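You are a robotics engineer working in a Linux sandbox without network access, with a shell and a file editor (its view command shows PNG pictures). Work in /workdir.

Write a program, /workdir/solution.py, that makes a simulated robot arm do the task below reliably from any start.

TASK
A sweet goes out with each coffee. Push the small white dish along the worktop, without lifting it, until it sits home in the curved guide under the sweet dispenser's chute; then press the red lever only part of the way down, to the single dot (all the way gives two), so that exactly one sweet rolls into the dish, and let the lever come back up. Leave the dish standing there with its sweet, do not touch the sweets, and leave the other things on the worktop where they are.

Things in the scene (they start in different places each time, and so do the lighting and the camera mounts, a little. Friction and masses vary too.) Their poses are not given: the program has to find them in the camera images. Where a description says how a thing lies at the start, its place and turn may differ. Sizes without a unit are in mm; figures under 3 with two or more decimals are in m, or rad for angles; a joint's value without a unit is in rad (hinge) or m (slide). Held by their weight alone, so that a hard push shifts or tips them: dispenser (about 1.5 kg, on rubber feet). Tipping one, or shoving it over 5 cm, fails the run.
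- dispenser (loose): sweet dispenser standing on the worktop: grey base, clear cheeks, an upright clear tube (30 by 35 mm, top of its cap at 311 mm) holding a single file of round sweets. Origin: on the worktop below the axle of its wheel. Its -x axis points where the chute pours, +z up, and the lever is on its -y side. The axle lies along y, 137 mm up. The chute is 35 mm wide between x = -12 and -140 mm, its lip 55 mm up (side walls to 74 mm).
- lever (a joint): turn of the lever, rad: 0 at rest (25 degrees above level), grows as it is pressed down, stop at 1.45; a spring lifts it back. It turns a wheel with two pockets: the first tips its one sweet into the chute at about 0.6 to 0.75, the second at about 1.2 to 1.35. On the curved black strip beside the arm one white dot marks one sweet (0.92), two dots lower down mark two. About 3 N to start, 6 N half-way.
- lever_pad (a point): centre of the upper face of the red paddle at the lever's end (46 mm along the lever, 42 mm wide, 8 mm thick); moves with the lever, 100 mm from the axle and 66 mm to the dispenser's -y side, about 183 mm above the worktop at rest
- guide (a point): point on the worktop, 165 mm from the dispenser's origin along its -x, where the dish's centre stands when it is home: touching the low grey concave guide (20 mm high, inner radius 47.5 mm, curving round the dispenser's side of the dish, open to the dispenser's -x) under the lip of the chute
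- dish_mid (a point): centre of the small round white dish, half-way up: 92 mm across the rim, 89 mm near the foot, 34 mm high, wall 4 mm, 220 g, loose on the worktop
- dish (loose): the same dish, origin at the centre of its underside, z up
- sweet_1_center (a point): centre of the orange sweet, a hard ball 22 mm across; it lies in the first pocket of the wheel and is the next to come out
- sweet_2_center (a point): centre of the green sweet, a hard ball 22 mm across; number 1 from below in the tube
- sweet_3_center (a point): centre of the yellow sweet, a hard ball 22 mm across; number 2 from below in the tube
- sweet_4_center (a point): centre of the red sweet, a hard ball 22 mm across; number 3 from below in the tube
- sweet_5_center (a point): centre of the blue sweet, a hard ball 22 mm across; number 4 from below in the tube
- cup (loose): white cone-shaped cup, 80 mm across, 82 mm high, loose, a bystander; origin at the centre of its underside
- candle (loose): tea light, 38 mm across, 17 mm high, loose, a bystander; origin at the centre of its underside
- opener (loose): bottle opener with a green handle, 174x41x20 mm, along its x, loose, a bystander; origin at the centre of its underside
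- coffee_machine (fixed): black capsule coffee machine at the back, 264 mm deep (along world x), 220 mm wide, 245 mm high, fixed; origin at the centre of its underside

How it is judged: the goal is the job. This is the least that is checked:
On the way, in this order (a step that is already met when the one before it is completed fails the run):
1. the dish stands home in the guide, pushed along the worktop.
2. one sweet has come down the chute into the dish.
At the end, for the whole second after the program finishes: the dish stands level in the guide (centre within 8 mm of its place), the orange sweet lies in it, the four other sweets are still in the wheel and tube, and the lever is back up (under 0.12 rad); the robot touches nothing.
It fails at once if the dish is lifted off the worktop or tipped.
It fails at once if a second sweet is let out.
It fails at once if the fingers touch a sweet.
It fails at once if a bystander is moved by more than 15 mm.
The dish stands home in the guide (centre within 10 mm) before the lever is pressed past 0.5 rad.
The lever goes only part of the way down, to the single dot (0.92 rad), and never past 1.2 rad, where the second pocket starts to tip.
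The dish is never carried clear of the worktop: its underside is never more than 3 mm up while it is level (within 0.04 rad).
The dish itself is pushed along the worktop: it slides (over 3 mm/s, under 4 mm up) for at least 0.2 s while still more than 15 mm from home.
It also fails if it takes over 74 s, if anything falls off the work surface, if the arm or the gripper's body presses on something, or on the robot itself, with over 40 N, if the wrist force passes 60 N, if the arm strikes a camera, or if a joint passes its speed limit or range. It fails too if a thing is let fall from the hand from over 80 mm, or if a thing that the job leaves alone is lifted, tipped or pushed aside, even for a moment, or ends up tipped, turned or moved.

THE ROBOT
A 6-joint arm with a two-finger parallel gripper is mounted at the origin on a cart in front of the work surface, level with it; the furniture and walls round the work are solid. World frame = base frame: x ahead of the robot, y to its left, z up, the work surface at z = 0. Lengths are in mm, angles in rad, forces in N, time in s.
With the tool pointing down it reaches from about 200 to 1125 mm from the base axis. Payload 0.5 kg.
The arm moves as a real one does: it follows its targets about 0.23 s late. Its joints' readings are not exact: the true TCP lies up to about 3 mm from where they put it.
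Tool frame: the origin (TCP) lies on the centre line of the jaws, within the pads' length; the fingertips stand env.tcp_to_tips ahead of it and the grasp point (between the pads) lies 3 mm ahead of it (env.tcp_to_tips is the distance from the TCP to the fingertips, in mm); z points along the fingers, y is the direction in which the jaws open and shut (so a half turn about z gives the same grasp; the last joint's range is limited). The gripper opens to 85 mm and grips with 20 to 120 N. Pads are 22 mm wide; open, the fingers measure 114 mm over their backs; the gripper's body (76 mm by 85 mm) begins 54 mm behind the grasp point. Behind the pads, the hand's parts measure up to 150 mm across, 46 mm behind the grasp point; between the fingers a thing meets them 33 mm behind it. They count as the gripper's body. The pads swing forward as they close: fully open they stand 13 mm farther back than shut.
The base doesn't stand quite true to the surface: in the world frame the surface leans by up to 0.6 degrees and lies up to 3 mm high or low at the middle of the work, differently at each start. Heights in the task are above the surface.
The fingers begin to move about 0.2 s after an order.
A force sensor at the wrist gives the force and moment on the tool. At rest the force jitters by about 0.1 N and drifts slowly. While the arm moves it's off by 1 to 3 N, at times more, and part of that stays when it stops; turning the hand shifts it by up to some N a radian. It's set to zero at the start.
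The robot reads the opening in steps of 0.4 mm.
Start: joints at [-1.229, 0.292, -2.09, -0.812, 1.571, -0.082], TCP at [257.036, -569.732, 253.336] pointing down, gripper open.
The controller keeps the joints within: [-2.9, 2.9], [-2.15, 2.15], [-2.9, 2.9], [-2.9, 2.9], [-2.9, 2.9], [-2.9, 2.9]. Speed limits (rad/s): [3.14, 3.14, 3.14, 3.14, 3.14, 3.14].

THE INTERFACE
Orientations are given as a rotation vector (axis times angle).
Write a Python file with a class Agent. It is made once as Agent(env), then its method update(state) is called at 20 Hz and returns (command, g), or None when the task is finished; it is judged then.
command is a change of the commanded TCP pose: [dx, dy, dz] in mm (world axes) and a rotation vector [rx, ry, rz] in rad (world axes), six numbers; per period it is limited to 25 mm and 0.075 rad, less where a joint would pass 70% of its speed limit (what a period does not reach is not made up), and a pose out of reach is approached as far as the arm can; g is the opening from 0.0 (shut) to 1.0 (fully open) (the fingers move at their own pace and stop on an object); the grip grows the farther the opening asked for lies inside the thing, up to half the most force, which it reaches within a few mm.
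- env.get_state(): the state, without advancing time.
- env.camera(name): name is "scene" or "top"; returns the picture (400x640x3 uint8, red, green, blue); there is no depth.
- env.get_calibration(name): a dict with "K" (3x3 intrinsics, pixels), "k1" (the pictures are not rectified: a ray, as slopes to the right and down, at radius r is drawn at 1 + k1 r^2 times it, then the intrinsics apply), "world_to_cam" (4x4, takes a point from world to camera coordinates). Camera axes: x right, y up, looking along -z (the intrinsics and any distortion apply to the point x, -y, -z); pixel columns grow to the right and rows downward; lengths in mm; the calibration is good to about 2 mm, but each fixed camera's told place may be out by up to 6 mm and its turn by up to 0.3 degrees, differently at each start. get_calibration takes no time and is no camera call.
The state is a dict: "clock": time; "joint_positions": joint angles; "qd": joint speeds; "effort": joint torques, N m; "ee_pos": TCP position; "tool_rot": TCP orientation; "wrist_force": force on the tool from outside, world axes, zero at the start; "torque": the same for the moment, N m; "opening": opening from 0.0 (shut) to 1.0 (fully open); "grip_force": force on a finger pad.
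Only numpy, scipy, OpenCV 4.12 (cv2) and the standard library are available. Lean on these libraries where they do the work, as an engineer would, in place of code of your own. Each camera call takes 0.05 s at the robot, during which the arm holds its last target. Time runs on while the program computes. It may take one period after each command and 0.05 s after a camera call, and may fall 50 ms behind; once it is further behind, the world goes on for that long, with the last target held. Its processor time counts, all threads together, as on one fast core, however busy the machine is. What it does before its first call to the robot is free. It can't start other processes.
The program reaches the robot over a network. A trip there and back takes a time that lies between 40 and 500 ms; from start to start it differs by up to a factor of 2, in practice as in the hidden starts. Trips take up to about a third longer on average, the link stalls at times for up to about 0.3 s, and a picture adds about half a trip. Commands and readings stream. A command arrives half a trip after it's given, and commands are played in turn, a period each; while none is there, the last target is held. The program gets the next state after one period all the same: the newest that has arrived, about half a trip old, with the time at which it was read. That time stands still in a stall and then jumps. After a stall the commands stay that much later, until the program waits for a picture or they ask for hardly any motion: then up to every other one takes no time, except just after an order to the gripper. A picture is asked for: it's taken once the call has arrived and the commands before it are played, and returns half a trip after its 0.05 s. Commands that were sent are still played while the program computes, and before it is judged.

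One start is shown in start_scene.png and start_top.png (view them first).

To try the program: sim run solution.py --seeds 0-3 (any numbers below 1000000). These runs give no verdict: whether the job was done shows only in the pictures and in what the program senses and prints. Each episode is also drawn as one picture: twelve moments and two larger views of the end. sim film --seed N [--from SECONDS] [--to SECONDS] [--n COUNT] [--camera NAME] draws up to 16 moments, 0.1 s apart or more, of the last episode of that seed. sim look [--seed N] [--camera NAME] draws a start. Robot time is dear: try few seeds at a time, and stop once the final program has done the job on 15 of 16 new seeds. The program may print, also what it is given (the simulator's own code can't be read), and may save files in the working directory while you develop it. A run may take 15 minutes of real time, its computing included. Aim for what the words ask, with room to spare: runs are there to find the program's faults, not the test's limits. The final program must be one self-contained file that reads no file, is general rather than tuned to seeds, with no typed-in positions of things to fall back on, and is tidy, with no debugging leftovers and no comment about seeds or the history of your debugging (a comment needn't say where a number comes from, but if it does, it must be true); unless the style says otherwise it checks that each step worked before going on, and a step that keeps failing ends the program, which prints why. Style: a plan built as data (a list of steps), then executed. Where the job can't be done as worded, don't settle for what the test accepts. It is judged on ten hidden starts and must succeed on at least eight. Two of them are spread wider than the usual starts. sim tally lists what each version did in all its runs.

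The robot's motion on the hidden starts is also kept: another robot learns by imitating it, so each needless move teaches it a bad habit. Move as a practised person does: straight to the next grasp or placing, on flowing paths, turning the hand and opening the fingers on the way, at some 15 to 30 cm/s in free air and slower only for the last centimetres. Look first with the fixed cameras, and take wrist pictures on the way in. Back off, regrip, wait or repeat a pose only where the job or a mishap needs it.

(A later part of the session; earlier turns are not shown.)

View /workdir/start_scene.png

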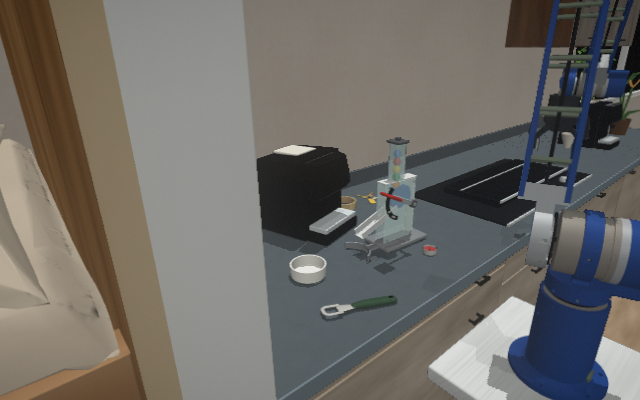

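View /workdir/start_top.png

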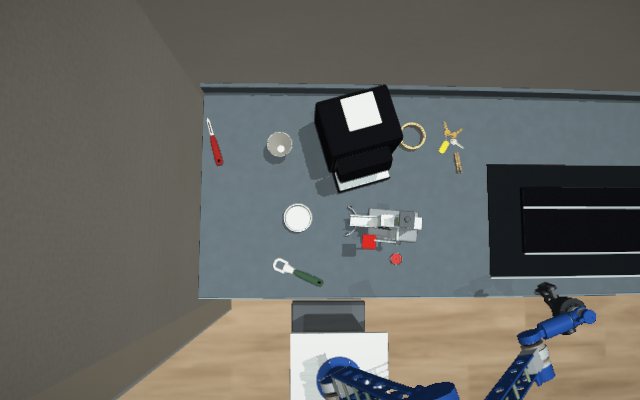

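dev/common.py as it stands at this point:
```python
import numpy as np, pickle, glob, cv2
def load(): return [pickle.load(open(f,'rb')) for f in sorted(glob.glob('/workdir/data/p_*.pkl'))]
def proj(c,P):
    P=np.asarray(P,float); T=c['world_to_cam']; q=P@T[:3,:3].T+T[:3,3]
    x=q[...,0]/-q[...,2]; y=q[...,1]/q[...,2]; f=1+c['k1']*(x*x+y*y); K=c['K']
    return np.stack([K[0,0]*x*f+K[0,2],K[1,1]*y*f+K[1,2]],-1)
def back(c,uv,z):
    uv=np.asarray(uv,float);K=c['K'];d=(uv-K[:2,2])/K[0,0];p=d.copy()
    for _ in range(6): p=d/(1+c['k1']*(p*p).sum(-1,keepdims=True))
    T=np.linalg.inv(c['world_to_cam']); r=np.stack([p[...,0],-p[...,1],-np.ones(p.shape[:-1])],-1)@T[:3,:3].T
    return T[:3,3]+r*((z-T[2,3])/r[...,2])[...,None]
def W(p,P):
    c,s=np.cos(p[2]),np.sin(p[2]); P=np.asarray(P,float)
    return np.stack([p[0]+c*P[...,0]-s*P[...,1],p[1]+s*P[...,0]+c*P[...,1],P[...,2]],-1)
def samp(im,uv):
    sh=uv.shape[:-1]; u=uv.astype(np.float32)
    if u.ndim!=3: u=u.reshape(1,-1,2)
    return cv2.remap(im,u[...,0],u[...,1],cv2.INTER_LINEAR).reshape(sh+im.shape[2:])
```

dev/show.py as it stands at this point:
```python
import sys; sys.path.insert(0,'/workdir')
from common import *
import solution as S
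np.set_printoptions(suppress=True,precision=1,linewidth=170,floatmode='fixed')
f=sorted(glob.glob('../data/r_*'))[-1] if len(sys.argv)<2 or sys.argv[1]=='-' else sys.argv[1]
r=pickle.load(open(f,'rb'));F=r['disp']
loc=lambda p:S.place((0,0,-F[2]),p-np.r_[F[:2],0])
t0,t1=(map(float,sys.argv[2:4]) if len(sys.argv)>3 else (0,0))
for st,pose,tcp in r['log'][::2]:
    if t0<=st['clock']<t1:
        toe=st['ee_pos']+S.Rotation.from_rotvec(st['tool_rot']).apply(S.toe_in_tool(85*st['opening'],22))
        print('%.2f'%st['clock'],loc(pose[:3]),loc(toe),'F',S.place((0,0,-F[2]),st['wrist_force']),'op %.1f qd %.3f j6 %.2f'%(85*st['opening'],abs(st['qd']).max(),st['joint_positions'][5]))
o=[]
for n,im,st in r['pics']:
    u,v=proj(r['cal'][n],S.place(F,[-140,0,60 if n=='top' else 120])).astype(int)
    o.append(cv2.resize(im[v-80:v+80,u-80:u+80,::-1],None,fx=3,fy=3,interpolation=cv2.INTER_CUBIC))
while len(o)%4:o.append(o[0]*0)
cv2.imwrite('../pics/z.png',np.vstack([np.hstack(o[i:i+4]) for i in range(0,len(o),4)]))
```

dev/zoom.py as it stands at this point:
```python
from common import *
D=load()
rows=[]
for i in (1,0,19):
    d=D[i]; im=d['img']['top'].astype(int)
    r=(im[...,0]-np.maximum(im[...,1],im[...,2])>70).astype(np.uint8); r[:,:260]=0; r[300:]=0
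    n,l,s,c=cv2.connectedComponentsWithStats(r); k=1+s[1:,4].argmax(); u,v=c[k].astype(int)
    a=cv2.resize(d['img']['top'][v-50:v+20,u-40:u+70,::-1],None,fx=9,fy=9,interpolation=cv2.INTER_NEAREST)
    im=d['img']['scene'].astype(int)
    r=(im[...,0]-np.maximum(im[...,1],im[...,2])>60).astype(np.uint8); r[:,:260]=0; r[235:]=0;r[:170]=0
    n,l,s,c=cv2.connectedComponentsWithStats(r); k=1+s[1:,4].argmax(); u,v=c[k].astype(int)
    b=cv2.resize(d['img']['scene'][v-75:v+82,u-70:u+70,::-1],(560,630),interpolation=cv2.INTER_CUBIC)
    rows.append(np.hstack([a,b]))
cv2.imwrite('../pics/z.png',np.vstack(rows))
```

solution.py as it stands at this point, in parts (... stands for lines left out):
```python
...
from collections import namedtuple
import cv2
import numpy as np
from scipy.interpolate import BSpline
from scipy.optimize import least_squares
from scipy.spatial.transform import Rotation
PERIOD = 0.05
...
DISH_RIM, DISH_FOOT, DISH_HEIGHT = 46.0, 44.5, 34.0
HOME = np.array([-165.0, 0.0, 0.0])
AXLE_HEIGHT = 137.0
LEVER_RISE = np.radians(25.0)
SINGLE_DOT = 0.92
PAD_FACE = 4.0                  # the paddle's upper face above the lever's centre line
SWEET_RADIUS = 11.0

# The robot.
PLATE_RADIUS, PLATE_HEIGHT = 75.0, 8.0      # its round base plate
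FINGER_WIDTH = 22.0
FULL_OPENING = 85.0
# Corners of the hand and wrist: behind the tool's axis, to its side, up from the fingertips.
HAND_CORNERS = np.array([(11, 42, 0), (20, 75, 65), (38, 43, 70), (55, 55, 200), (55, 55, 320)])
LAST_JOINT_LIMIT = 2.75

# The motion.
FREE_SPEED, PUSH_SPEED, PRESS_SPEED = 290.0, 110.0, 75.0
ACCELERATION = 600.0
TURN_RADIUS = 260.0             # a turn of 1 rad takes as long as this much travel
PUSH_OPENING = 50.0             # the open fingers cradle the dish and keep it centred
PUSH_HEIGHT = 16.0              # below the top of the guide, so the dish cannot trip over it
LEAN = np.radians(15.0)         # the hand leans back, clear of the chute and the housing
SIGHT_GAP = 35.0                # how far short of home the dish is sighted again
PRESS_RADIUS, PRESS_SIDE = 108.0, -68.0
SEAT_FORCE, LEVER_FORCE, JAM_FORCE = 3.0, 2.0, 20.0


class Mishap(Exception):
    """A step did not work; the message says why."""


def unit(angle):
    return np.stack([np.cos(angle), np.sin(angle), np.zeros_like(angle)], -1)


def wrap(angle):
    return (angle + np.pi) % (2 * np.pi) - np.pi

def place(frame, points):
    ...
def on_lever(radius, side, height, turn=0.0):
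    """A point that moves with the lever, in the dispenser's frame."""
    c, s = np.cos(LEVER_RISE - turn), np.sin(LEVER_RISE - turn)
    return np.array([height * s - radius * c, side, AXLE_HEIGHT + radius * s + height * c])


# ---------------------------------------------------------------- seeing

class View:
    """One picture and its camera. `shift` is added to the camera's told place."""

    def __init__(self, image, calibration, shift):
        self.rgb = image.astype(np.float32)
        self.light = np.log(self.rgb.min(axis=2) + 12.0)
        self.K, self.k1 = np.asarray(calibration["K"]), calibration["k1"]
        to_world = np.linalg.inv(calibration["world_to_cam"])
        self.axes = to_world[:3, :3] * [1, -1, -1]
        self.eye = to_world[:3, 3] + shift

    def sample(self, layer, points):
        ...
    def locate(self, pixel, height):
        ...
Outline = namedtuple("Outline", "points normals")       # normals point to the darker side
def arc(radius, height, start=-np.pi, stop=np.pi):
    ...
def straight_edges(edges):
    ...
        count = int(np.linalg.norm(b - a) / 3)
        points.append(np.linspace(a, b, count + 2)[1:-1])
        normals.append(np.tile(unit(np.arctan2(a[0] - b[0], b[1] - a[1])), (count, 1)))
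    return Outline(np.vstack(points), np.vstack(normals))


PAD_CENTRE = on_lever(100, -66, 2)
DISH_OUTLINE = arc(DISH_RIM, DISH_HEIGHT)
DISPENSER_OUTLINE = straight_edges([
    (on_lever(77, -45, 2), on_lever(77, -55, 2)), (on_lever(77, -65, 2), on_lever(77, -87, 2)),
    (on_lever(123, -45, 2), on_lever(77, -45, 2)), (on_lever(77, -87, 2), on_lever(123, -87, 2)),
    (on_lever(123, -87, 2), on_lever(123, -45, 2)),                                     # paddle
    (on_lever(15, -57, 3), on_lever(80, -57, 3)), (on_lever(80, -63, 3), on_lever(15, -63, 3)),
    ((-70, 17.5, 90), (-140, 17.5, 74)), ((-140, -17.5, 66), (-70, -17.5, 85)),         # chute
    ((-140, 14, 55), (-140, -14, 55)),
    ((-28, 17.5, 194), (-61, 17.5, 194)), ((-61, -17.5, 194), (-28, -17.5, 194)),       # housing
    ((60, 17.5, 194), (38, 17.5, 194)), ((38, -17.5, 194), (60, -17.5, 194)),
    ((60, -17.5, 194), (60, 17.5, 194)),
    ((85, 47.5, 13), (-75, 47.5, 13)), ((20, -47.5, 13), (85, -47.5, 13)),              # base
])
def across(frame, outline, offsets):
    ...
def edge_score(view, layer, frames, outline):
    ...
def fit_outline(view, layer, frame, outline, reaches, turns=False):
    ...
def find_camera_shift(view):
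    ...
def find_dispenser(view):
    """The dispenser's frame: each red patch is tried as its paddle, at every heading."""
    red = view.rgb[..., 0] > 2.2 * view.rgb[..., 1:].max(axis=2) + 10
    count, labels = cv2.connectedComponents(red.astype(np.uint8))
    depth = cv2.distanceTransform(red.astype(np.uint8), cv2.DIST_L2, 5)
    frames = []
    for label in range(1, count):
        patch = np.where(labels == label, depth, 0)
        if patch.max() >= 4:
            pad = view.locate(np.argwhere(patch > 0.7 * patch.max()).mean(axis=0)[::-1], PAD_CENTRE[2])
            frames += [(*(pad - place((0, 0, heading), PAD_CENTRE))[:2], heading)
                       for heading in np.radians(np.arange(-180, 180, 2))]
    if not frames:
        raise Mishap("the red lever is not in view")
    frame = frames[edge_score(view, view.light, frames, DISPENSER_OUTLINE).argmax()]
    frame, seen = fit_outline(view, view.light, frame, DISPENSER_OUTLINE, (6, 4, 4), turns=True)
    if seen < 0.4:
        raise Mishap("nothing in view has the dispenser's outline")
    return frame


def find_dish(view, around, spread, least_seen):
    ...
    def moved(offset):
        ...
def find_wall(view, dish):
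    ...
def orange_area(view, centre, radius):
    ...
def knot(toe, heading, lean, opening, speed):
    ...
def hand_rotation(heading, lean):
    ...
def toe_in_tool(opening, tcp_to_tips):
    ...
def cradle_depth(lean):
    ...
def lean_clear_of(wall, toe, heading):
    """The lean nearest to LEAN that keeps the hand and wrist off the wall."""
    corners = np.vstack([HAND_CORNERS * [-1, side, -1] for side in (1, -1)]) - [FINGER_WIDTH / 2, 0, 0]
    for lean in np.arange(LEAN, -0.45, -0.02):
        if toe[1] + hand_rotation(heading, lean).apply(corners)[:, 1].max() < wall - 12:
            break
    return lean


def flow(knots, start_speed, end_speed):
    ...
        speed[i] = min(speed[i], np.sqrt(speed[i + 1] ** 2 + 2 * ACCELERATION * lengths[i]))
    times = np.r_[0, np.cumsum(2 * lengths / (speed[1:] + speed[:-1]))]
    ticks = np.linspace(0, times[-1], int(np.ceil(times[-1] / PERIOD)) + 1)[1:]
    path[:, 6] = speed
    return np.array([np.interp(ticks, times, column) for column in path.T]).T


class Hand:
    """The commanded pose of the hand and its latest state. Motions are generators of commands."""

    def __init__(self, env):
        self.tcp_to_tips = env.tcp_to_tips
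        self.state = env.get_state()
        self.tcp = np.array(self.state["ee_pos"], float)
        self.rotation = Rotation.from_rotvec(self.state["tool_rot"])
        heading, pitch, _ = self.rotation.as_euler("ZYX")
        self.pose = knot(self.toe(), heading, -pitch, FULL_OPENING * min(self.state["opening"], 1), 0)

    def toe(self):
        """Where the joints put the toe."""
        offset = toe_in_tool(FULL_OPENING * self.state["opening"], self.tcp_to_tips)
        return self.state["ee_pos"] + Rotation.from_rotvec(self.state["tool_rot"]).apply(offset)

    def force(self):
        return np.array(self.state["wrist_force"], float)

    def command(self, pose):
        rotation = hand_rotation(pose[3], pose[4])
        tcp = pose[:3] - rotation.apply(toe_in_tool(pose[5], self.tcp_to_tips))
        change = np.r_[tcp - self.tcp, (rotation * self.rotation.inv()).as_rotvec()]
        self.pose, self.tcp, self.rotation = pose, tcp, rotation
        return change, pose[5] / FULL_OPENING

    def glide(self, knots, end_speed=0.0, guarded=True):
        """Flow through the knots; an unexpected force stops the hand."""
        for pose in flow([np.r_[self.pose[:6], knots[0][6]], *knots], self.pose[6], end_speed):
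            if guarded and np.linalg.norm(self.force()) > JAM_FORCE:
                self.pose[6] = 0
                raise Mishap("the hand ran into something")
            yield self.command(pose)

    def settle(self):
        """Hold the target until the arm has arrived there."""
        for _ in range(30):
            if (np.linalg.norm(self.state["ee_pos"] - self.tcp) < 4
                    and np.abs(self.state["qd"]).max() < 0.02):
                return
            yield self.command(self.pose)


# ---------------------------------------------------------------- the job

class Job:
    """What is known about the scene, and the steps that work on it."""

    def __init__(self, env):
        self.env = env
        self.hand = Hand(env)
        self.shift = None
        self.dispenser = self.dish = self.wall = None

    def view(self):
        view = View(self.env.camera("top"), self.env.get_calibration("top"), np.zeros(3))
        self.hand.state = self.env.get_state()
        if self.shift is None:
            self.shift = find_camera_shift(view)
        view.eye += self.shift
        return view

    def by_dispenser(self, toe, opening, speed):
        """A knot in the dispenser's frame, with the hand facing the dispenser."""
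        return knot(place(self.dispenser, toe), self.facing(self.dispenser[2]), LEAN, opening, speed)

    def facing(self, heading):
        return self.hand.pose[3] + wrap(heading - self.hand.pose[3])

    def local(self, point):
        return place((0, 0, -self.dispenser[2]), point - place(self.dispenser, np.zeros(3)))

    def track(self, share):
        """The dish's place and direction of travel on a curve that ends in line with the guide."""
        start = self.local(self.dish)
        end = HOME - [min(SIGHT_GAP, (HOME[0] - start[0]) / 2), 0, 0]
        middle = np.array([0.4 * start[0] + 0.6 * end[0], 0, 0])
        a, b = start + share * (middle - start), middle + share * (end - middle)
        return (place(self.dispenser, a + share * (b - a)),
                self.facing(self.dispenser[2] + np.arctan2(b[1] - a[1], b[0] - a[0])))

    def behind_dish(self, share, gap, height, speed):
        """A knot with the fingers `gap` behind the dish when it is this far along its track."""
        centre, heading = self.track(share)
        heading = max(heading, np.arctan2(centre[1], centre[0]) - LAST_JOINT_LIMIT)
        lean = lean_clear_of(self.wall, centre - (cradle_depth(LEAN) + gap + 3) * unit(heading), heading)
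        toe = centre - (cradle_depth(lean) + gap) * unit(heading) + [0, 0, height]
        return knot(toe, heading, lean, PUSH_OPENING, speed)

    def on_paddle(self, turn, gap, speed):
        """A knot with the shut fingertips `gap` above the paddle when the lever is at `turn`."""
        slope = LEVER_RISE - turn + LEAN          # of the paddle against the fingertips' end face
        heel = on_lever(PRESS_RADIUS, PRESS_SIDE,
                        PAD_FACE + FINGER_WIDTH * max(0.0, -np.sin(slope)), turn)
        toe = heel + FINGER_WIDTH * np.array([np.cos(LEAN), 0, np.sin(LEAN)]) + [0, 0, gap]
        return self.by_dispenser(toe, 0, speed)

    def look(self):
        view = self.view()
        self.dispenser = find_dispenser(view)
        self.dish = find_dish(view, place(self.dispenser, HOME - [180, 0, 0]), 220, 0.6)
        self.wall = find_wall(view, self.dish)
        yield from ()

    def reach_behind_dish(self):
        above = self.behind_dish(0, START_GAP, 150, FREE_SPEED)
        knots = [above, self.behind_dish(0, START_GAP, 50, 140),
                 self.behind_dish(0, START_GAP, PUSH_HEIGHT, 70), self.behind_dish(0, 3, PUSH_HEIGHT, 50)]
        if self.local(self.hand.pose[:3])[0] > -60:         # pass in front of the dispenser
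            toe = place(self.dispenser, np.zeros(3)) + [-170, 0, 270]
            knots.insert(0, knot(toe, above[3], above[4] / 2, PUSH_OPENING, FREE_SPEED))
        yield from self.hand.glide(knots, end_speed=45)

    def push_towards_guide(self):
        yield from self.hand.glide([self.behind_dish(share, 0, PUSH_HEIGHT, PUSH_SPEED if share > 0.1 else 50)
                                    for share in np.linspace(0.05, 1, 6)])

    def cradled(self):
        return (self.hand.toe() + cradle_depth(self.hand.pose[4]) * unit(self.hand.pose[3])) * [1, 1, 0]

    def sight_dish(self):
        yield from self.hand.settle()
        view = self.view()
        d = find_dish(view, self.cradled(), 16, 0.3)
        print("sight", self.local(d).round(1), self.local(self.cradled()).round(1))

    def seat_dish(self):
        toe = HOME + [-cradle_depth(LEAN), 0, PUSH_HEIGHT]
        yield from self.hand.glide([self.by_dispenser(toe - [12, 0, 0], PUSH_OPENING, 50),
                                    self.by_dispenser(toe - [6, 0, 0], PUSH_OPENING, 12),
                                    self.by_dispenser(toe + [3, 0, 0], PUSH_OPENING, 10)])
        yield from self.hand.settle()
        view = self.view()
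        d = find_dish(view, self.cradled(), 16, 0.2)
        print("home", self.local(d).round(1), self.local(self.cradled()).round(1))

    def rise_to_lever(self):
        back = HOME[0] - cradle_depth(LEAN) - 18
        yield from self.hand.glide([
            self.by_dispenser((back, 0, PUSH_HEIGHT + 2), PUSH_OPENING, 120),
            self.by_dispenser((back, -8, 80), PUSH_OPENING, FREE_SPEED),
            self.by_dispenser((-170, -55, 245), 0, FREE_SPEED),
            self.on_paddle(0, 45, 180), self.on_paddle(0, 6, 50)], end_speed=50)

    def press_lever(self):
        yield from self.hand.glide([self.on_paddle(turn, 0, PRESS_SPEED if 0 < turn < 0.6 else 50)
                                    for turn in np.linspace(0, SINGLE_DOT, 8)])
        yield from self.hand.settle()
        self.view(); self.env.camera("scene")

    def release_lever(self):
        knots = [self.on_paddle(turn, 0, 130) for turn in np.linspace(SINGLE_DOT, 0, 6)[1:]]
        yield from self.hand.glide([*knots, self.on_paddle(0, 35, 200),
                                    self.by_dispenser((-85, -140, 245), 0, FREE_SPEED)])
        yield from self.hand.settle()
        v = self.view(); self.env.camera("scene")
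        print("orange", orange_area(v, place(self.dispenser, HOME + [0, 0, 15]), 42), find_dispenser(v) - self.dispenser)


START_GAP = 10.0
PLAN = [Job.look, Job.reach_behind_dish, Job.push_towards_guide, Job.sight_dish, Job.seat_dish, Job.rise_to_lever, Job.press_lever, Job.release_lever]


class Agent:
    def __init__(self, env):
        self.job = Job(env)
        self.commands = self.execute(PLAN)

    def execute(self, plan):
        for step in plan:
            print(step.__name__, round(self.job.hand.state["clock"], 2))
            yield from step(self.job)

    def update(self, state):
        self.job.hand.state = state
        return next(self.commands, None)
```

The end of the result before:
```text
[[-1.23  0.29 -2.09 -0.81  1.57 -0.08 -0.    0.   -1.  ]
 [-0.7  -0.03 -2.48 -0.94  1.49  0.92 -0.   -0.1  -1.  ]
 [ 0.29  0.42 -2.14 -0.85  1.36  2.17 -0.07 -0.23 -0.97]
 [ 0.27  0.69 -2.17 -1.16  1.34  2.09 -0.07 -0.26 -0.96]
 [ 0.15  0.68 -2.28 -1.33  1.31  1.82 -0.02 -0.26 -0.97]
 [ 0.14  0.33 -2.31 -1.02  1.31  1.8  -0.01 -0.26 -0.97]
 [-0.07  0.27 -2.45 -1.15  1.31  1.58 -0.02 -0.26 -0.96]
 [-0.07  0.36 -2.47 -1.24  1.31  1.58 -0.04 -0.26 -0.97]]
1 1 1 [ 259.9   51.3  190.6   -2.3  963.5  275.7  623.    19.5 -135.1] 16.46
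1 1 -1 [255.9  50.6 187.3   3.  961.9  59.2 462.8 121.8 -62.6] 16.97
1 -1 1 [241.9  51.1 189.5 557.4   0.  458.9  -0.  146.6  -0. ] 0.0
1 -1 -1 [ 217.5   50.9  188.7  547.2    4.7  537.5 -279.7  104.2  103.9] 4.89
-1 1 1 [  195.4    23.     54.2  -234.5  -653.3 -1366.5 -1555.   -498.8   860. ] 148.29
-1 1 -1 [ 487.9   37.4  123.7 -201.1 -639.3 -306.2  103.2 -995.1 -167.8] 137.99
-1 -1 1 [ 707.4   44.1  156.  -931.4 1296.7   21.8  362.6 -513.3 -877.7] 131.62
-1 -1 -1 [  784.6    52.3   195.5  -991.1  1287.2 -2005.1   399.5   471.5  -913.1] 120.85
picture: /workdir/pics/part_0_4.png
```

```bash
cd /workdir/dev; cat > fk2.py <<'E'
import sys; sys.path.insert(0,'/workdir')
from common import *
r=pickle.load(open(sorted(glob.glob('../data/r_*'))[0],'rb'))
def chain(q):
    rad=np.array([np.cos(q[0]),np.sin(q[0]),0]);lat=np.array([-rad[1],rad[0],0]);up=np.array([0,0,1.])
    d=lambda a:rad*np.sin(a)+up*np.cos(a)
    a2=q[1];a3=a2-q[2];a4=a3+q[3]
    el=241.9*up+557.4*d(a2);w=el+458.9*d(a3);return rad,lat,up,w,w+146.6*d(a4)+51.1*lat
o=[]
for k in (1,2,5):
    n,im,st=r['pics'][k];rad,lat,up,w,t=chain(st['joint_positions']);print(w,t)
    A,B=np.meshgrid(np.arange(120,-120,-.4),np.arange(220,-80,-.4))
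    v=samp(im,proj(r['cal'][n],w-r['shift']+A[...,None]*lat+B[...,None]*rad))[...,::-1].copy()
    for a in range(-100,101,20): u=int((120-a)/.4);cv2.line(v,(u,540),(u,560),(0,0,255));cv2.putText(v,str(a),(u-10,535),0,.35,(0,0,255))
    for b in range(-60,201,20): u=int((220-b)/.4);cv2.line(v,(0,u),(600,u),(0,255,255),1) if b in(-40,40) else 0;cv2.putText(v,str(b),(0,u),0,.35,(0,0,255))
    o.append(v)
cv2.imwrite('../pics/z.png',np.hstack(o))
E
python3 fk2.py
```

View /workdir/pics/z.png

View /workdir/pics/part_0_4.png

```text
[432.18408088  84.11081986 225.10565909] [565.93472048 162.19985    214.35206531]
[423.88376801  56.58248824 222.80252723] [562.18549264 126.5970644  214.23736015]
[264.39001317 -18.31631755 448.029001  ] [414.16979015  22.52976989 447.40807399]
```

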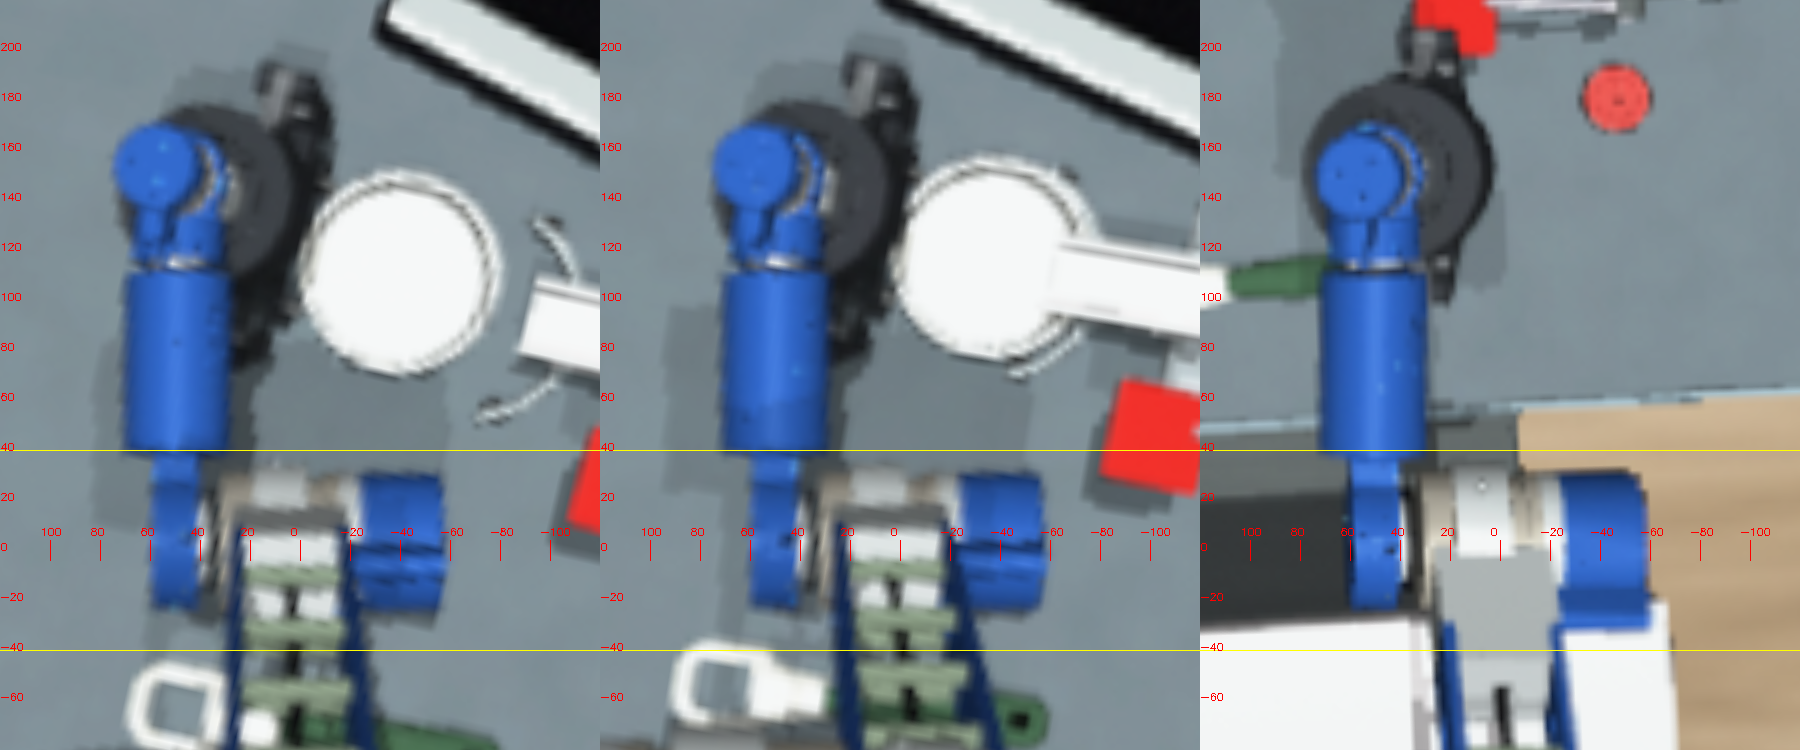

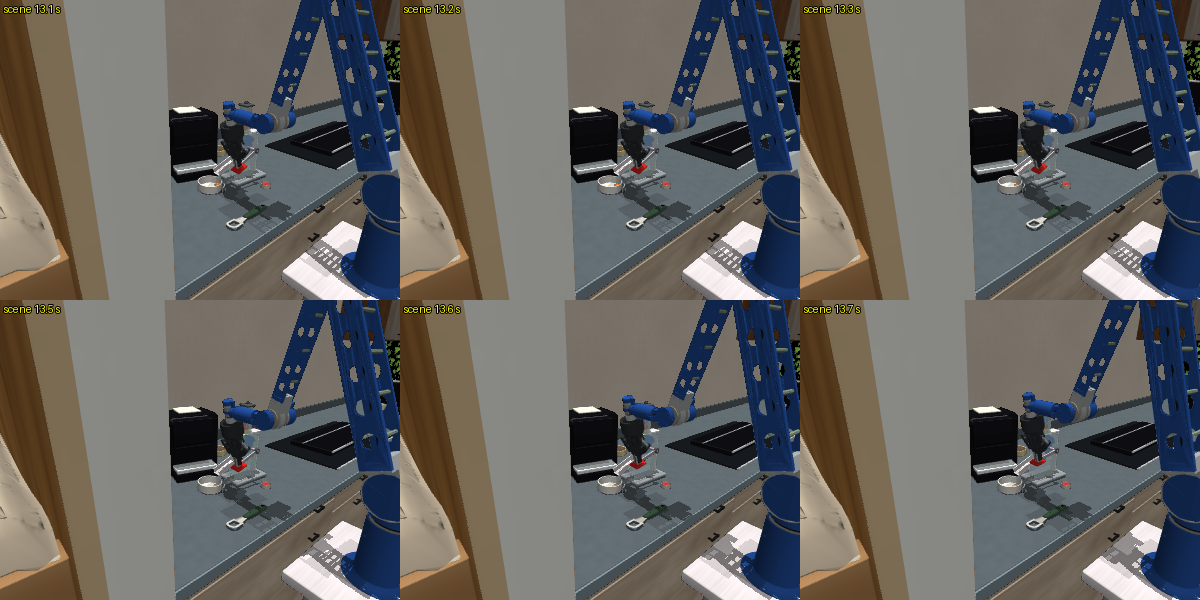

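```bash
cd /workdir; python3 - <<'E'
s=open('solution.py').read()
s=s[:s.index("# ---------------------------------------------------------------- the job")]
s=s.replace("[(11, 42, 0), (20, 75, 65), (38, 43, 70), (55, 55, 200), (55, 55, 320)]","[(11, 42, 0), (20, 75, 65), (38, 30, 70), (38, 30, 180), (26, 26, 260)]")
a=s.index("# The motion.");b=s.index("class Mishap")
s=s[:a]+'''# The motion.
FREE_SPEED, PUSH_SPEED, LEVER_SPEED, SEAT_SPEED = 290.0, 110.0, 75.0, 14.0
ACCELERATION = 600.0
TURN_RADIUS = 260.0             # a turn of 1 rad takes as long as this much travel
PUSH_OPENING = 50.0             # the open fingers cradle the dish and keep it centred
PUSH_HEIGHT = 16.0              # below the top of the guide, so the dish cannot trip over it
LEAN = np.radians(18.0)         # the hand leans back, so that it and the wrist clear the dispenser
START_GAP = 10.0                # between fingers and dish as the hand comes down
WALL_GAP = 12.0                 # between hand and wall
SIGHT_GAP = 25.0                # how far short of home the dish is sighted again
HOME_TOLERANCE = 4.5
PRESS_RADIUS, PRESS_SIDE = 110.0, -66.0     # where on the paddle the fingertips' rear edge goes
SEAT_FORCE, LEVER_FORCE, JAM_FORCE = 2.5, 2.5, 20.0
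TRIES = 3


'''+s[b:]
s=s.replace("wall - 12:","wall - WALL_GAP:")
a=s.index("class Hand:")
s=s[:a]+'''class Hand:
    """The commanded pose of the hand and its latest state. Motions are generators of commands."""

    def __init__(self, env):
        self.tcp_to_tips = env.tcp_to_tips
        self.state = env.get_state()
        self.tcp = np.array(self.state["ee_pos"], float)
        self.rotation = Rotation.from_rotvec(self.state["tool_rot"])
        self.pose = self.measured()

    def measured(self):
        """The pose, as a knot, in which the joints' readings put the hand."""
        rotation = Rotation.from_rotvec(self.state["tool_rot"])
        heading, pitch, _ = rotation.as_euler("ZYX")
        opening = FULL_OPENING * np.clip(self.state["opening"], 0, 1)
        toe = self.state["ee_pos"] + rotation.apply(toe_in_tool(opening, self.tcp_to_tips))
        return knot(toe, heading, -pitch, opening, 0)

    def force(self):
        return np.array(self.state["wrist_force"], float)

    def command(self, pose):
        rotation = hand_rotation(pose[3], pose[4])
        tcp = pose[:3] - rotation.apply(toe_in_tool(pose[5], self.tcp_to_tips))
        change = np.r_[tcp - self.tcp, (rotation * self.rotation.inv()).as_rotvec()]
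        self.pose, self.tcp, self.rotation = pose, tcp, rotation
        return change, pose[5] / FULL_OPENING

    def glide(self, knots, end_speed=0.0, until=lambda: False, force_limit=JAM_FORCE):
        """Flow through the knots, or stop on the way once `until` holds."""
        for pose in flow([np.r_[self.pose[:6], knots[0][6]], *knots], self.pose[6], end_speed):
            if np.linalg.norm(self.force()) > force_limit:
                self.pose[6] = 0
                raise Mishap("the hand ran into something")
            if until():
                self.pose[6] = 0
                return
            yield self.command(pose)

    def arrive(self, speed):
        """Hold the target until the arm, which lags, is near it and slower than `speed` (rad/s)."""
        for _ in range(30):
            if (np.linalg.norm(self.state["ee_pos"] - self.tcp) < 8
                    and np.abs(self.state["qd"]).max() < speed):
                return
            yield self.command(self.pose)


# ---------------------------------------------------------------- the job

class Job:
    """What is known about the scene, and the actions and checks that work on it."""

    def __init__(self, env):
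        self.env = env
        self.hand = Hand(env)
        self.shift = self.dispenser = self.dish = self.wall = None
        self.free_force = None

    def view(self):
        view = View(self.env.camera("top"), self.env.get_calibration("top"))
        self.hand.state = self.env.get_state()
        if self.shift is None:
            self.shift = find_camera_shift(view)
        view.eye += self.shift
        return view

    def local(self, point):
        """A world point in the dispenser's frame."""
        return place((0, 0, -self.dispenser[2]), point - place(self.dispenser, np.zeros(3)))

    def cradle(self):
        """Where a dish that lies against both fingers has its centre."""
        pose = self.hand.measured()
        return (pose[:3] + cradle_depth(pose[4]) * unit(pose[3])) * [1, 1, 0]

    # Knots.

    def by_dispenser(self, toe, opening, speed):
        """The toe at a point of the dispenser's frame, with the hand facing the dispenser."""
        return knot(place(self.dispenser, toe), wrap(self.dispenser[2]), LEAN, opening, speed)

    def behind_dish(self, share, gap, height, speed):
        """The fingers `gap` behind the dish when it has covered `share` of its track.

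        The track is a parabola from the dish's place that ends in line with the guide.
        """
        start = self.local(self.dish)
        end = HOME - [min(SIGHT_GAP, (HOME[0] - start[0]) / 2), 0, 0]
        middle = np.array([0.4 * start[0] + 0.6 * end[0], 0, 0])
        a, b = start + share * (middle - start), middle + share * (end - middle)
        centre = place(self.dispenser, a + share * (b - a))
        bearing = np.clip(np.arctan2(b[1] - a[1], b[0] - a[0]), -0.8, 0.8)
        heading = max(wrap(self.dispenser[2]) + bearing,
                      np.arctan2(centre[1], centre[0]) - LAST_JOINT_LIMIT)
        back = -unit(heading)
        lean = lean_clear_of(self.wall, centre + (cradle_depth(-LEAN) + gap) * back, heading)
        toe = centre + (cradle_depth(lean) + gap) * back + [0, 0, height]
        return knot(toe, heading, lean, PUSH_OPENING, speed)

    def before_home(self, gap, speed):
        """The fingers holding the dish `gap` short of home."""
        return self.by_dispenser(HOME + [-cradle_depth(LEAN) - gap, 0, PUSH_HEIGHT], PUSH_OPENING, speed)

    def on_paddle(self, turn, gap, speed):
        """The shut fingertips `gap` above the paddle when the lever is at `turn`."""
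        slope = LEVER_RISE - turn + LEAN          # of the paddle against the fingertips' end face
        heel = on_lever(PRESS_RADIUS, PRESS_SIDE, PAD_FACE + FINGER_WIDTH * max(0, -np.sin(slope)), turn)
        toe = heel + FINGER_WIDTH * np.array([np.cos(LEAN), 0, np.sin(LEAN)]) + [0, 0, gap]
        return self.by_dispenser(toe, 0, speed)

    # Actions: each gives the commands of one motion.

    def reach_behind_dish(self):
        above = self.behind_dish(0, START_GAP, 150, FREE_SPEED)
        front = place(self.dispenser, [0, 0, 270]) - [170, 0, 0]      # between robot and dispenser
        knots = [knot(front, above[3], above[4] / 2, PUSH_OPENING, FREE_SPEED)]
        if self.hand.pose[1] > front[1]:
            knots = [np.r_[above[:2], self.hand.pose[2], above[3:]]]
        knots += [above, self.behind_dish(0, START_GAP, 55, 140),
                  self.behind_dish(0, START_GAP, PUSH_HEIGHT, 70), self.behind_dish(0, 3, PUSH_HEIGHT, 50)]
        return self.hand.glide(knots, end_speed=45)

    def push_towards_guide(self):
        shares, speeds = np.linspace(0.05, 1, 6), [50, *4 * [PUSH_SPEED], 50]
        return self.hand.glide([self.behind_dish(share, 0, PUSH_HEIGHT, speed)
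                                for share, speed in zip(shares, speeds)], end_speed=45)

    def seat_dish(self):
        """Push on, slowly at the last, until the guide is felt."""
        ahead, pushing = unit(self.dispenser[2]), []

        def felt():
            pushing.append(-self.hand.force() @ ahead)
            near = self.local(self.cradle())[0] > HOME[0] - 8
            return near and pushing[-1] > np.median(pushing) + SEAT_FORCE

        gap = HOME[0] - self.local(self.hand.pose[:3])[0] - cradle_depth(LEAN)
        return self.hand.glide([self.before_home(0.5 * gap, 50), self.before_home(0.15 * gap, SEAT_SPEED),
                                self.before_home(-7, SEAT_SPEED)], until=felt)

    def rise_to_lever(self):
        back = self.before_home(22, 120)
        x = self.local(back[:3])[0]
        return self.hand.glide([back, self.by_dispenser((x, -8, 80), PUSH_OPENING, FREE_SPEED),
                                self.by_dispenser((-170, -55, 245), 0, FREE_SPEED),
                                self.on_paddle(0, 45, 180), self.on_paddle(0, 6, 50)], end_speed=50)

    def press_lever(self):
        self.free_force = self.hand.force()
        yield from self.hand.glide([self.on_paddle(turn, 0, LEVER_SPEED if turn else 50)
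                                    for turn in np.linspace(0, SINGLE_DOT, 8)])
        yield from self.hand.arrive(0.06)

    def release_lever(self):
        """Ride the paddle back up, starting gently so as not to drag the dispenser, and leave it."""
        turns, speeds = np.linspace(SINGLE_DOT, 0, 6)[1:], [35, *3 * [LEVER_SPEED], 110]
        knots = [self.on_paddle(turn, 0, speed) for turn, speed in zip(turns, speeds)]
        return self.hand.glide([*knots, self.on_paddle(0, 40, 200),
                                self.by_dispenser(ASIDE, 0, FREE_SPEED)], force_limit=2 * JAM_FORCE)

    def step_aside(self):
        """After a mishap: back off, rise and leave the camera a clear view."""
        if self.dispenser is not None:
            back = self.hand.pose.copy()
            back[:3] -= 6 * unit(back[3])
            back[6] = 80
            up = np.r_[back[:2], max(back[2], ASIDE[2]), back[3:6], FREE_SPEED]
            yield from self.hand.glide([back, up], force_limit=np.inf)
            yield from self.hand.glide([self.by_dispenser(ASIDE, back[5], FREE_SPEED)], force_limit=np.inf)
            yield from self.hand.arrive(0.06)

    # Checks: each raises a Mishap unless things are as they should be.

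    def survey(self):
        view = self.view()
        self.dispenser = find_dispenser(view)
        self.dish = find_dish(view, place(self.dispenser, HOME - [180, 0, 0]), 220, 0.6)
        self.wall = find_wall(view, self.dish)

    def check_dish_cradled(self):
        """The dish in the fingers also shows how far sideways camera and arm disagree."""
        dish = find_dish(self.view(), self.cradle(), 30, 0.4)
        side = unit(self.hand.measured()[3] + np.pi / 2)
        error = (dish - self.cradle()) @ side
        print("sight", self.local(dish).round(1), self.local(self.cradle()).round(1))
        if abs(error) > 12:
            raise Mishap(f"the dish has slipped {abs(error):.0f} mm out of the fingers")
        self.shift -= error * side
        self.dispenser[:2] -= error * side[:2]

    def check_dish_home(self):
        view = self.view()
        self.dispenser = refit_dispenser(view, self.dispenser)
        miss = np.linalg.norm(self.local(find_dish(view, self.cradle(), 16, 0.3)) - HOME)
        print("home", self.local(find_dish(view, self.cradle(), 16, 0.3)).round(1), self.local(self.cradle()).round(1))
        if miss > HOME_TOLERANCE:
            raise Mishap(f"the dish is {miss:.0f} mm from home")

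    def check_lever_down(self):
        toe = self.local(self.hand.measured()[:3])
        turn = LEVER_RISE + np.arctan2(AXLE_HEIGHT + PAD_FACE - toe[2], -toe[0])
        print("lever", round(turn, 3), (self.hand.force() - self.free_force).round(1))
        if (self.hand.force() - self.free_force)[2] < LEVER_FORCE:
            raise Mishap("the lever's spring is not felt under the fingers")
        if turn < SINGLE_DOT - 0.12:
            raise Mishap(f"the lever stopped at {turn:.2f} rad")

    def check_served(self):
        view = self.view()
        home = place(self.dispenser, HOME)
        pad = view.sample(view.red, place(self.dispenser, PADDLE_AT_REST)).mean()
        print("end", self.local(find_dish(view, home, 16, 0.3)).round(1), orange_area(view, home + [0, 0, 15], 42), pad, (refit_dispenser(view, self.dispenser) - self.dispenser).round(3))


Step = namedtuple("Step", "name action check retry_from")
PLAN = [
    Step("find the things", None, Job.survey, "find the things"),
    Step("reach behind the dish", Job.reach_behind_dish, None, "find the things"),
    Step("push the dish to the guide", Job.push_towards_guide, Job.check_dish_cradled, "find the things"),
    Step("seat the dish", Job.seat_dish, Job.check_dish_home, "find the things"),
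    Step("rise to the lever", Job.rise_to_lever, None, None),
    Step("press the lever to the single dot", Job.press_lever, Job.check_lever_down, None),
    Step("let the lever up", Job.release_lever, Job.check_served, None),
]


class Agent:
    def __init__(self, env):
        self.job = Job(env)
        self.commands = self.execute(PLAN)

    def execute(self, plan):
        names = [step.name for step in plan]
        index = mishaps = 0
        while index < len(plan):
            step = plan[index]
            try:
                if step.action:
                    yield from step.action(self.job)
                if step.check:
                    step.check(self.job)
                index += 1
            except Mishap as mishap:
                mishaps += 1
                print(f"Could not {step.name}: {mishap}.")
                yield from self.job.step_aside()
                if step.retry_from is None or mishaps == TRIES:
                    print("Giving up.")
                    return
                index = names.index(step.retry_from)

    def update(self, state):
        self.job.hand.state = state
        return next(self.commands, None)
'''
s=s.replace('''    """One picture and its camera. `shift` is added to the camera's told place."""

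    def __init__(self, image, calibration, shift):''','''    """One picture and its camera."""

    def __init__(self, image, calibration):''').replace("to_world[:3, 3] + shift","to_world[:3, 3]")
s=s.replace("+ 12.0)\n","+ 12.0)\n        self.red = (self.rgb[..., 0] > 2.2 * self.rgb[..., 1:].max(axis=2) + 10).astype(np.uint8)\n")
s=s.replace('''    red = view.rgb[..., 0] > 2.2 * view.rgb[..., 1:].max(axis=2) + 10
''','').replace("red.astype(np.uint8)","view.red")
s=s.replace('''    frame = frames[edge_score(view, view.light, frames, DISPENSER_OUTLINE).argmax()]
''','''    return refit_dispenser(view, frames[edge_score(view, view.light, frames, DISPENSER_OUTLINE).argmax()])


def refit_dispenser(view, frame):
''')
s=s.replace("DISH_OUTLINE = ","PADDLE_AT_REST = np.array([on_lever(r, y, PAD_FACE) for r in (86, 100, 117) for y in (-52, -66)])\nDISH_OUTLINE = ")
s=s.replace("TRIES = 3","ASIDE = (-85.0, -150.0, 245.0)  # by the dispenser, with dish and paddle in the camera's view\nTRIES = 3")
open('solution.py','w').write(s)
E
cd dev; cat > clear.py <<'E'
import sys; sys.path.insert(0,'/workdir')
from common import *
import solution as S
from scipy.spatial import cKDTree
class Env:
    tcp_to_tips=22.
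    def __init__(s,d): s.d=d
    def get_state(s): return s.d['st']
    def camera(s,n): return s.d['img'][n]
    def get_calibration(s,n): return s.d['cal'][n]
def box(x,y,z): return np.stack(np.meshgrid(*[np.linspace(a,b,int((b-a)/4)+2) for a,b in(x,y,z)]),-1).reshape(-1,3)
pad=np.array([S.on_lever(r,y,4) for r in np.arange(77,124,3) for y in np.arange(-87,-44,3)])
body=np.vstack([box((-61,61),(-24,22),(0,194)),box((-28,14),(-24,24),(194,311)),box((-140,-61),(-18,18),(55,90)),box((-10,10),(-70,0),(127,147))])
def arm(tcp,rot,op):
    z=rot.apply([0,0,1]);w=tcp-189.5*z;j1=np.arctan2(w[1],w[0])-np.arcsin(51.1/np.hypot(*w[:2]))
    rad=S.unit(j1);lat=S.unit(j1+np.pi/2);l=np.cross(z,lat);l/=np.linalg.norm(l);l*=np.sign(l@rad);u=np.cross(l,lat)
    j4=w-51.1*lat-146.6*l
    a=np.linspace(0,6.28,24)[:,None];c=np.cos(a)*l+np.sin(a)*u
    H=np.vstack([j4+31*c+k*lat for k in np.arange(-59,61,10)])
    G=np.vstack([tcp+rot.apply(np.c_[39*np.cos(a),39*np.sin(a),0*a-k]) for k in range(51,160,12)]+[tcp+rot.apply([[x,s*y,zz] for x in(-18,18) for s in(-1,1) for y,zz in((63+op/7,-43),(63+op/7,-55),(30+op/2.5,-20))])])
    d=np.linalg.norm(j4-[0,0,242]);j3=np.pi-np.arccos((557.4**2+458.9**2-d*d)/2/557.4/458.9)
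    return H,G,j3,j1
def run(j,mach=None):
    out=[];Tb=cKDTree(S.place(j.dispenser,body));Tp=cKDTree(S.place(j.dispenser,pad));mm=999;mj=0;mw=999;m6=0;mr=0
    for st in (j.reach_behind_dish,j.push_towards_guide,j.seat_dish,j.rise_to_lever,j.press_lever,j.release_lever):
        m=999
        for i,c in enumerate(st()):
            H,G,j3,j1=arm(j.hand.tcp,j.hand.rotation,j.hand.pose[5]);A=np.vstack([H,G]);mj=max(mj,j3);mw=min(mw,461-A[:,1].max());m6=max(m6,j1-j.hand.pose[3]);mr=max(mr,np.linalg.norm(c[0][3:]))
            m=min(m,Tb.query(A)[0].min())
            if 'ss_lever' not in st.__name__ and 'rel' not in st.__name__: m=min(m,Tp.query(A)[0].min())
            if mach is not None: mm=min(mm,mach.query(G[:,:2])[0].min())
        out.append(round(m))
    return out,'machine %d wall %d j3 %.2f j6 %.2f rot %.3f'%(mm,mw,mj,m6,mr)
D=load()
for d in D:
    j=S.Job(Env(d));j.survey();v=j.view()
    X,Y=np.meshgrid(np.arange(560,800,3.),np.arange(-300,400,3.));P=np.stack([X,Y,0*X+65],-1)
    m=cv2.morphologyEx((v.sample(v.rgb,P).max(-1)<42).astype(np.uint8),cv2.MORPH_OPEN,np.ones((2,2)))>0
    print(j.dispenser[:2].round(),np.degrees(S.wrap(j.dispenser[2])).round(),*run(j,cKDTree(P[m][:,:2])))
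for x,y,a in[(470,70,-60),(470,70,-110),(470,-220,-60),(470,-220,-110),(610,70,-110),(610,-220,-60),(470,70,-90),(470,-80,-90)]:
  for e in(-55,55):
    j=S.Job(Env(D[0]));j.dispenser=np.array([x,y,np.radians(a)]);j.dish=S.place(j.dispenser,[-310,e,0]);j.wall=461
    print(x,y,a,e,j.dish.round(),*run(j))
E
python3 clear.py
```

```text
[499.  50.] -74.0 [49, 47, 24, 25, 28, 28] machine 173 wall 13 j3 2.61 j6 2.18 rot 0.015
[536.  19.] -96.0 [60, 22, 9, 9, 28, 28] machine 83 wall 26 j3 2.58 j6 2.11 rot 0.017
[566.  -4.] -82.0 [80, 50, 26, 27, 28, 28] machine 101 wall 34 j3 2.60 j6 1.86 rot 0.017
[494. -26.] -94.0 [45, 26, 6, 7, 28, 28] machine 48 wall 27 j3 2.63 j6 2.09 rot 0.009
[ 541. -139.] -95.0 [33, 52, 29, 29, 28, 28] machine 25 wall 158 j3 2.52 j6 2.20 rot 0.020
[523.  30.] -90.0 [38, 25, 6, 6, 28, 28] machine 63 wall 14 j3 2.56 j6 2.17 rot 0.016
[576. -74.] -87.0 [50, 55, 32, 32, 28, 28] machine 77 wall 76 j3 2.52 j6 2.12 rot 0.013
[ 546. -139.] -90.0 [70, 61, 38, 39, 28, 28] machine 11 wall 181 j3 2.58 j6 1.78 rot 0.018
[520. -29.] -78.0 [41, 59, 37, 37, 28, 28] machine 142 wall 47 j3 2.61 j6 2.38 rot 0.017
[ 528. -146.] -78.0 [79, 82, 50, 41, 28, 28] machine 11 wall 192 j3 2.65 j6 1.57 rot 0.015
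[564. -93.] -93.0 [68, 47, 24, 24, 28, 28] machine 67 wall 130 j3 2.56 j6 1.88 rot 0.017
[531. -11.] -95.0 [12, 24, 7, 7, 28, 28] machine 52 wall 45 j3 2.55 j6 2.63 rot 0.023
[569.  18.] -92.0 [34, 27, 6, 6, 28, 28] machine 103 wall 24 j3 2.52 j6 2.30 rot 0.014
[ 512. -129.] -90.0 [63, 58, 36, 36, 28, 28] machine 93 wall 140 j3 2.63 j6 1.80 rot 0.014
[548. -34.] -76.0 [73, 67, 45, 41, 28, 28] machine 94 wall 44 j3 2.61 j6 1.92 rot 0.006
[531. -52.] -87.0 [70, 47, 24, 24, 28, 28] machine 59 wall 46 j3 2.63 j6 1.89 rot 0.013
[ 505. -159.] -95.0 [52, 55, 33, 33, 28, 28] machine 89 wall 193 j3 2.61 j6 1.82 rot 0.015
[565.   2.] -88.0 [32, 36, 14, 14, 28, 28] machine 100 wall 24 j3 2.52 j6 2.46 rot 0.018
[524.   3.] -94.0 [61, 24, 7, 7, 28, 28] machine 103 wall 32 j3 2.62 j6 2.06 rot 0.017
[ 595. -156.] -84.0 [70, 81, 50, 41, 28, 28] machine 0 wall 142 j3 2.49 j6 1.83 rot 0.010
[ 552. -143.] -94.0 [74, 55, 32, 32, 28, 28] machine 51 wall 187 j3 2.58 j6 1.83 rot 0.019
[ 501. -133.] -94.0 [45, 51, 28, 28, 28, 28] machine 63 wall 129 j3 2.60 j6 2.01 rot 0.013
[ 527. -179.] -81.0 [70, 82, 50, 41, 28, 28] machine 58 wall 221 j3 2.63 j6 1.58 rot 0.012
[557.  27.] -93.0 [71, 24, 7, 7, 28, 28] machine 108 wall 31 j3 2.58 j6 2.07 rot 0.019
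470 70 -60 -55 [267. 311.   0.] [92, 66, 46, 41, 28, 28] machine 999 wall 47 j3 2.79 j6 1.74 rot 0.019
470 70 -60 55 [363. 366.   0.] [52, 66, 46, 41, 28, 28] machine 999 wall 15 j3 2.72 j6 2.40 rot 0.019
470 70 -110 -55 [524. 380.   0.] [1, 0, 20, 20, 28, 28] machine 999 wall 1 j3 2.59 j6 2.43 rot 0.019
470 70 -110 55 [628. 342.   0.] [1, 29, 20, 20, 28, 28] machine 999 wall 19 j3 2.61 j6 2.74 rot 0.022
470 -220 -60 -55 [267.  21.   0.] [94, 82, 50, 41, 28, 28] machine 999 wall 337 j3 3.14 j6 1.02 rot 0.026
470 -220 -60 55 [363.  76.   0.] [56, 82, 50, 41, 28, 28] machine 999 wall 236 j3 2.88 j6 2.06 rot 0.020
470 -220 -110 -55 [524.  90.   0.] [53, 39, 16, 17, 28, 28] machine 999 wall 226 j3 2.64 j6 1.94 rot 0.019
470 -220 -110 55 [628.  52.   0.] [1, 39, 16, 17, 28, 28] machine 999 wall 296 j3 2.54 j6 2.66 rot 0.039
610 70 -110 -55 [664. 380.   0.] [1, 1, 17, 17, 28, 28] machine 999 wall 1 j3 2.44 j6 2.32 rot 0.019
610 70 -110 55 [768. 342.   0.] [1, 23, 17, 17, 28, 28] machine 999 wall 19 j3 2.46 j6 2.74 rot 0.023
610 -220 -60 -55 [407.  21.   0.] [101, 82, 50, 41, 28, 28] machine 999 wall 337 j3 2.90 j6 1.03 rot 0.024
610 -220 -60 55 [503.  76.   0.] [73, 82, 50, 41, 28, 28] machine 999 wall 236 j3 2.56 j6 1.97 rot 0.019
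470 70 -90 -55 [415. 380.   0.] [14, 10, 11, 11, 28, 28] machine 999 wall -7 j3 2.59 j6 2.16 rot 0.019
470 70 -90 55 [525. 380.   0.] [5, 1, 11, 11, 28, 28] machine 999 wall -4 j3 2.65 j6 2.67 rot 0.020
470 -80 -90 -55 [415. 230.   0.] [79, 43, 21, 22, 28, 28] machine 999 wall 103 j3 2.74 j6 1.91 rot 0.019
470 -80 -90 55 [525. 230.   0.] [11, 43, 21, 22, 28, 28] machine 999 wall 103 j3 2.64 j6 2.65 rot 0.027
/workdir/dev/clear.py:21: RuntimeWarning: invalid value encountered in arccos
  d=np.linalg.norm(j4-[0,0,242]);j3=np.pi-np.arccos((557.4**2+458.9**2-d*d)/2/557.4/458.9)
```

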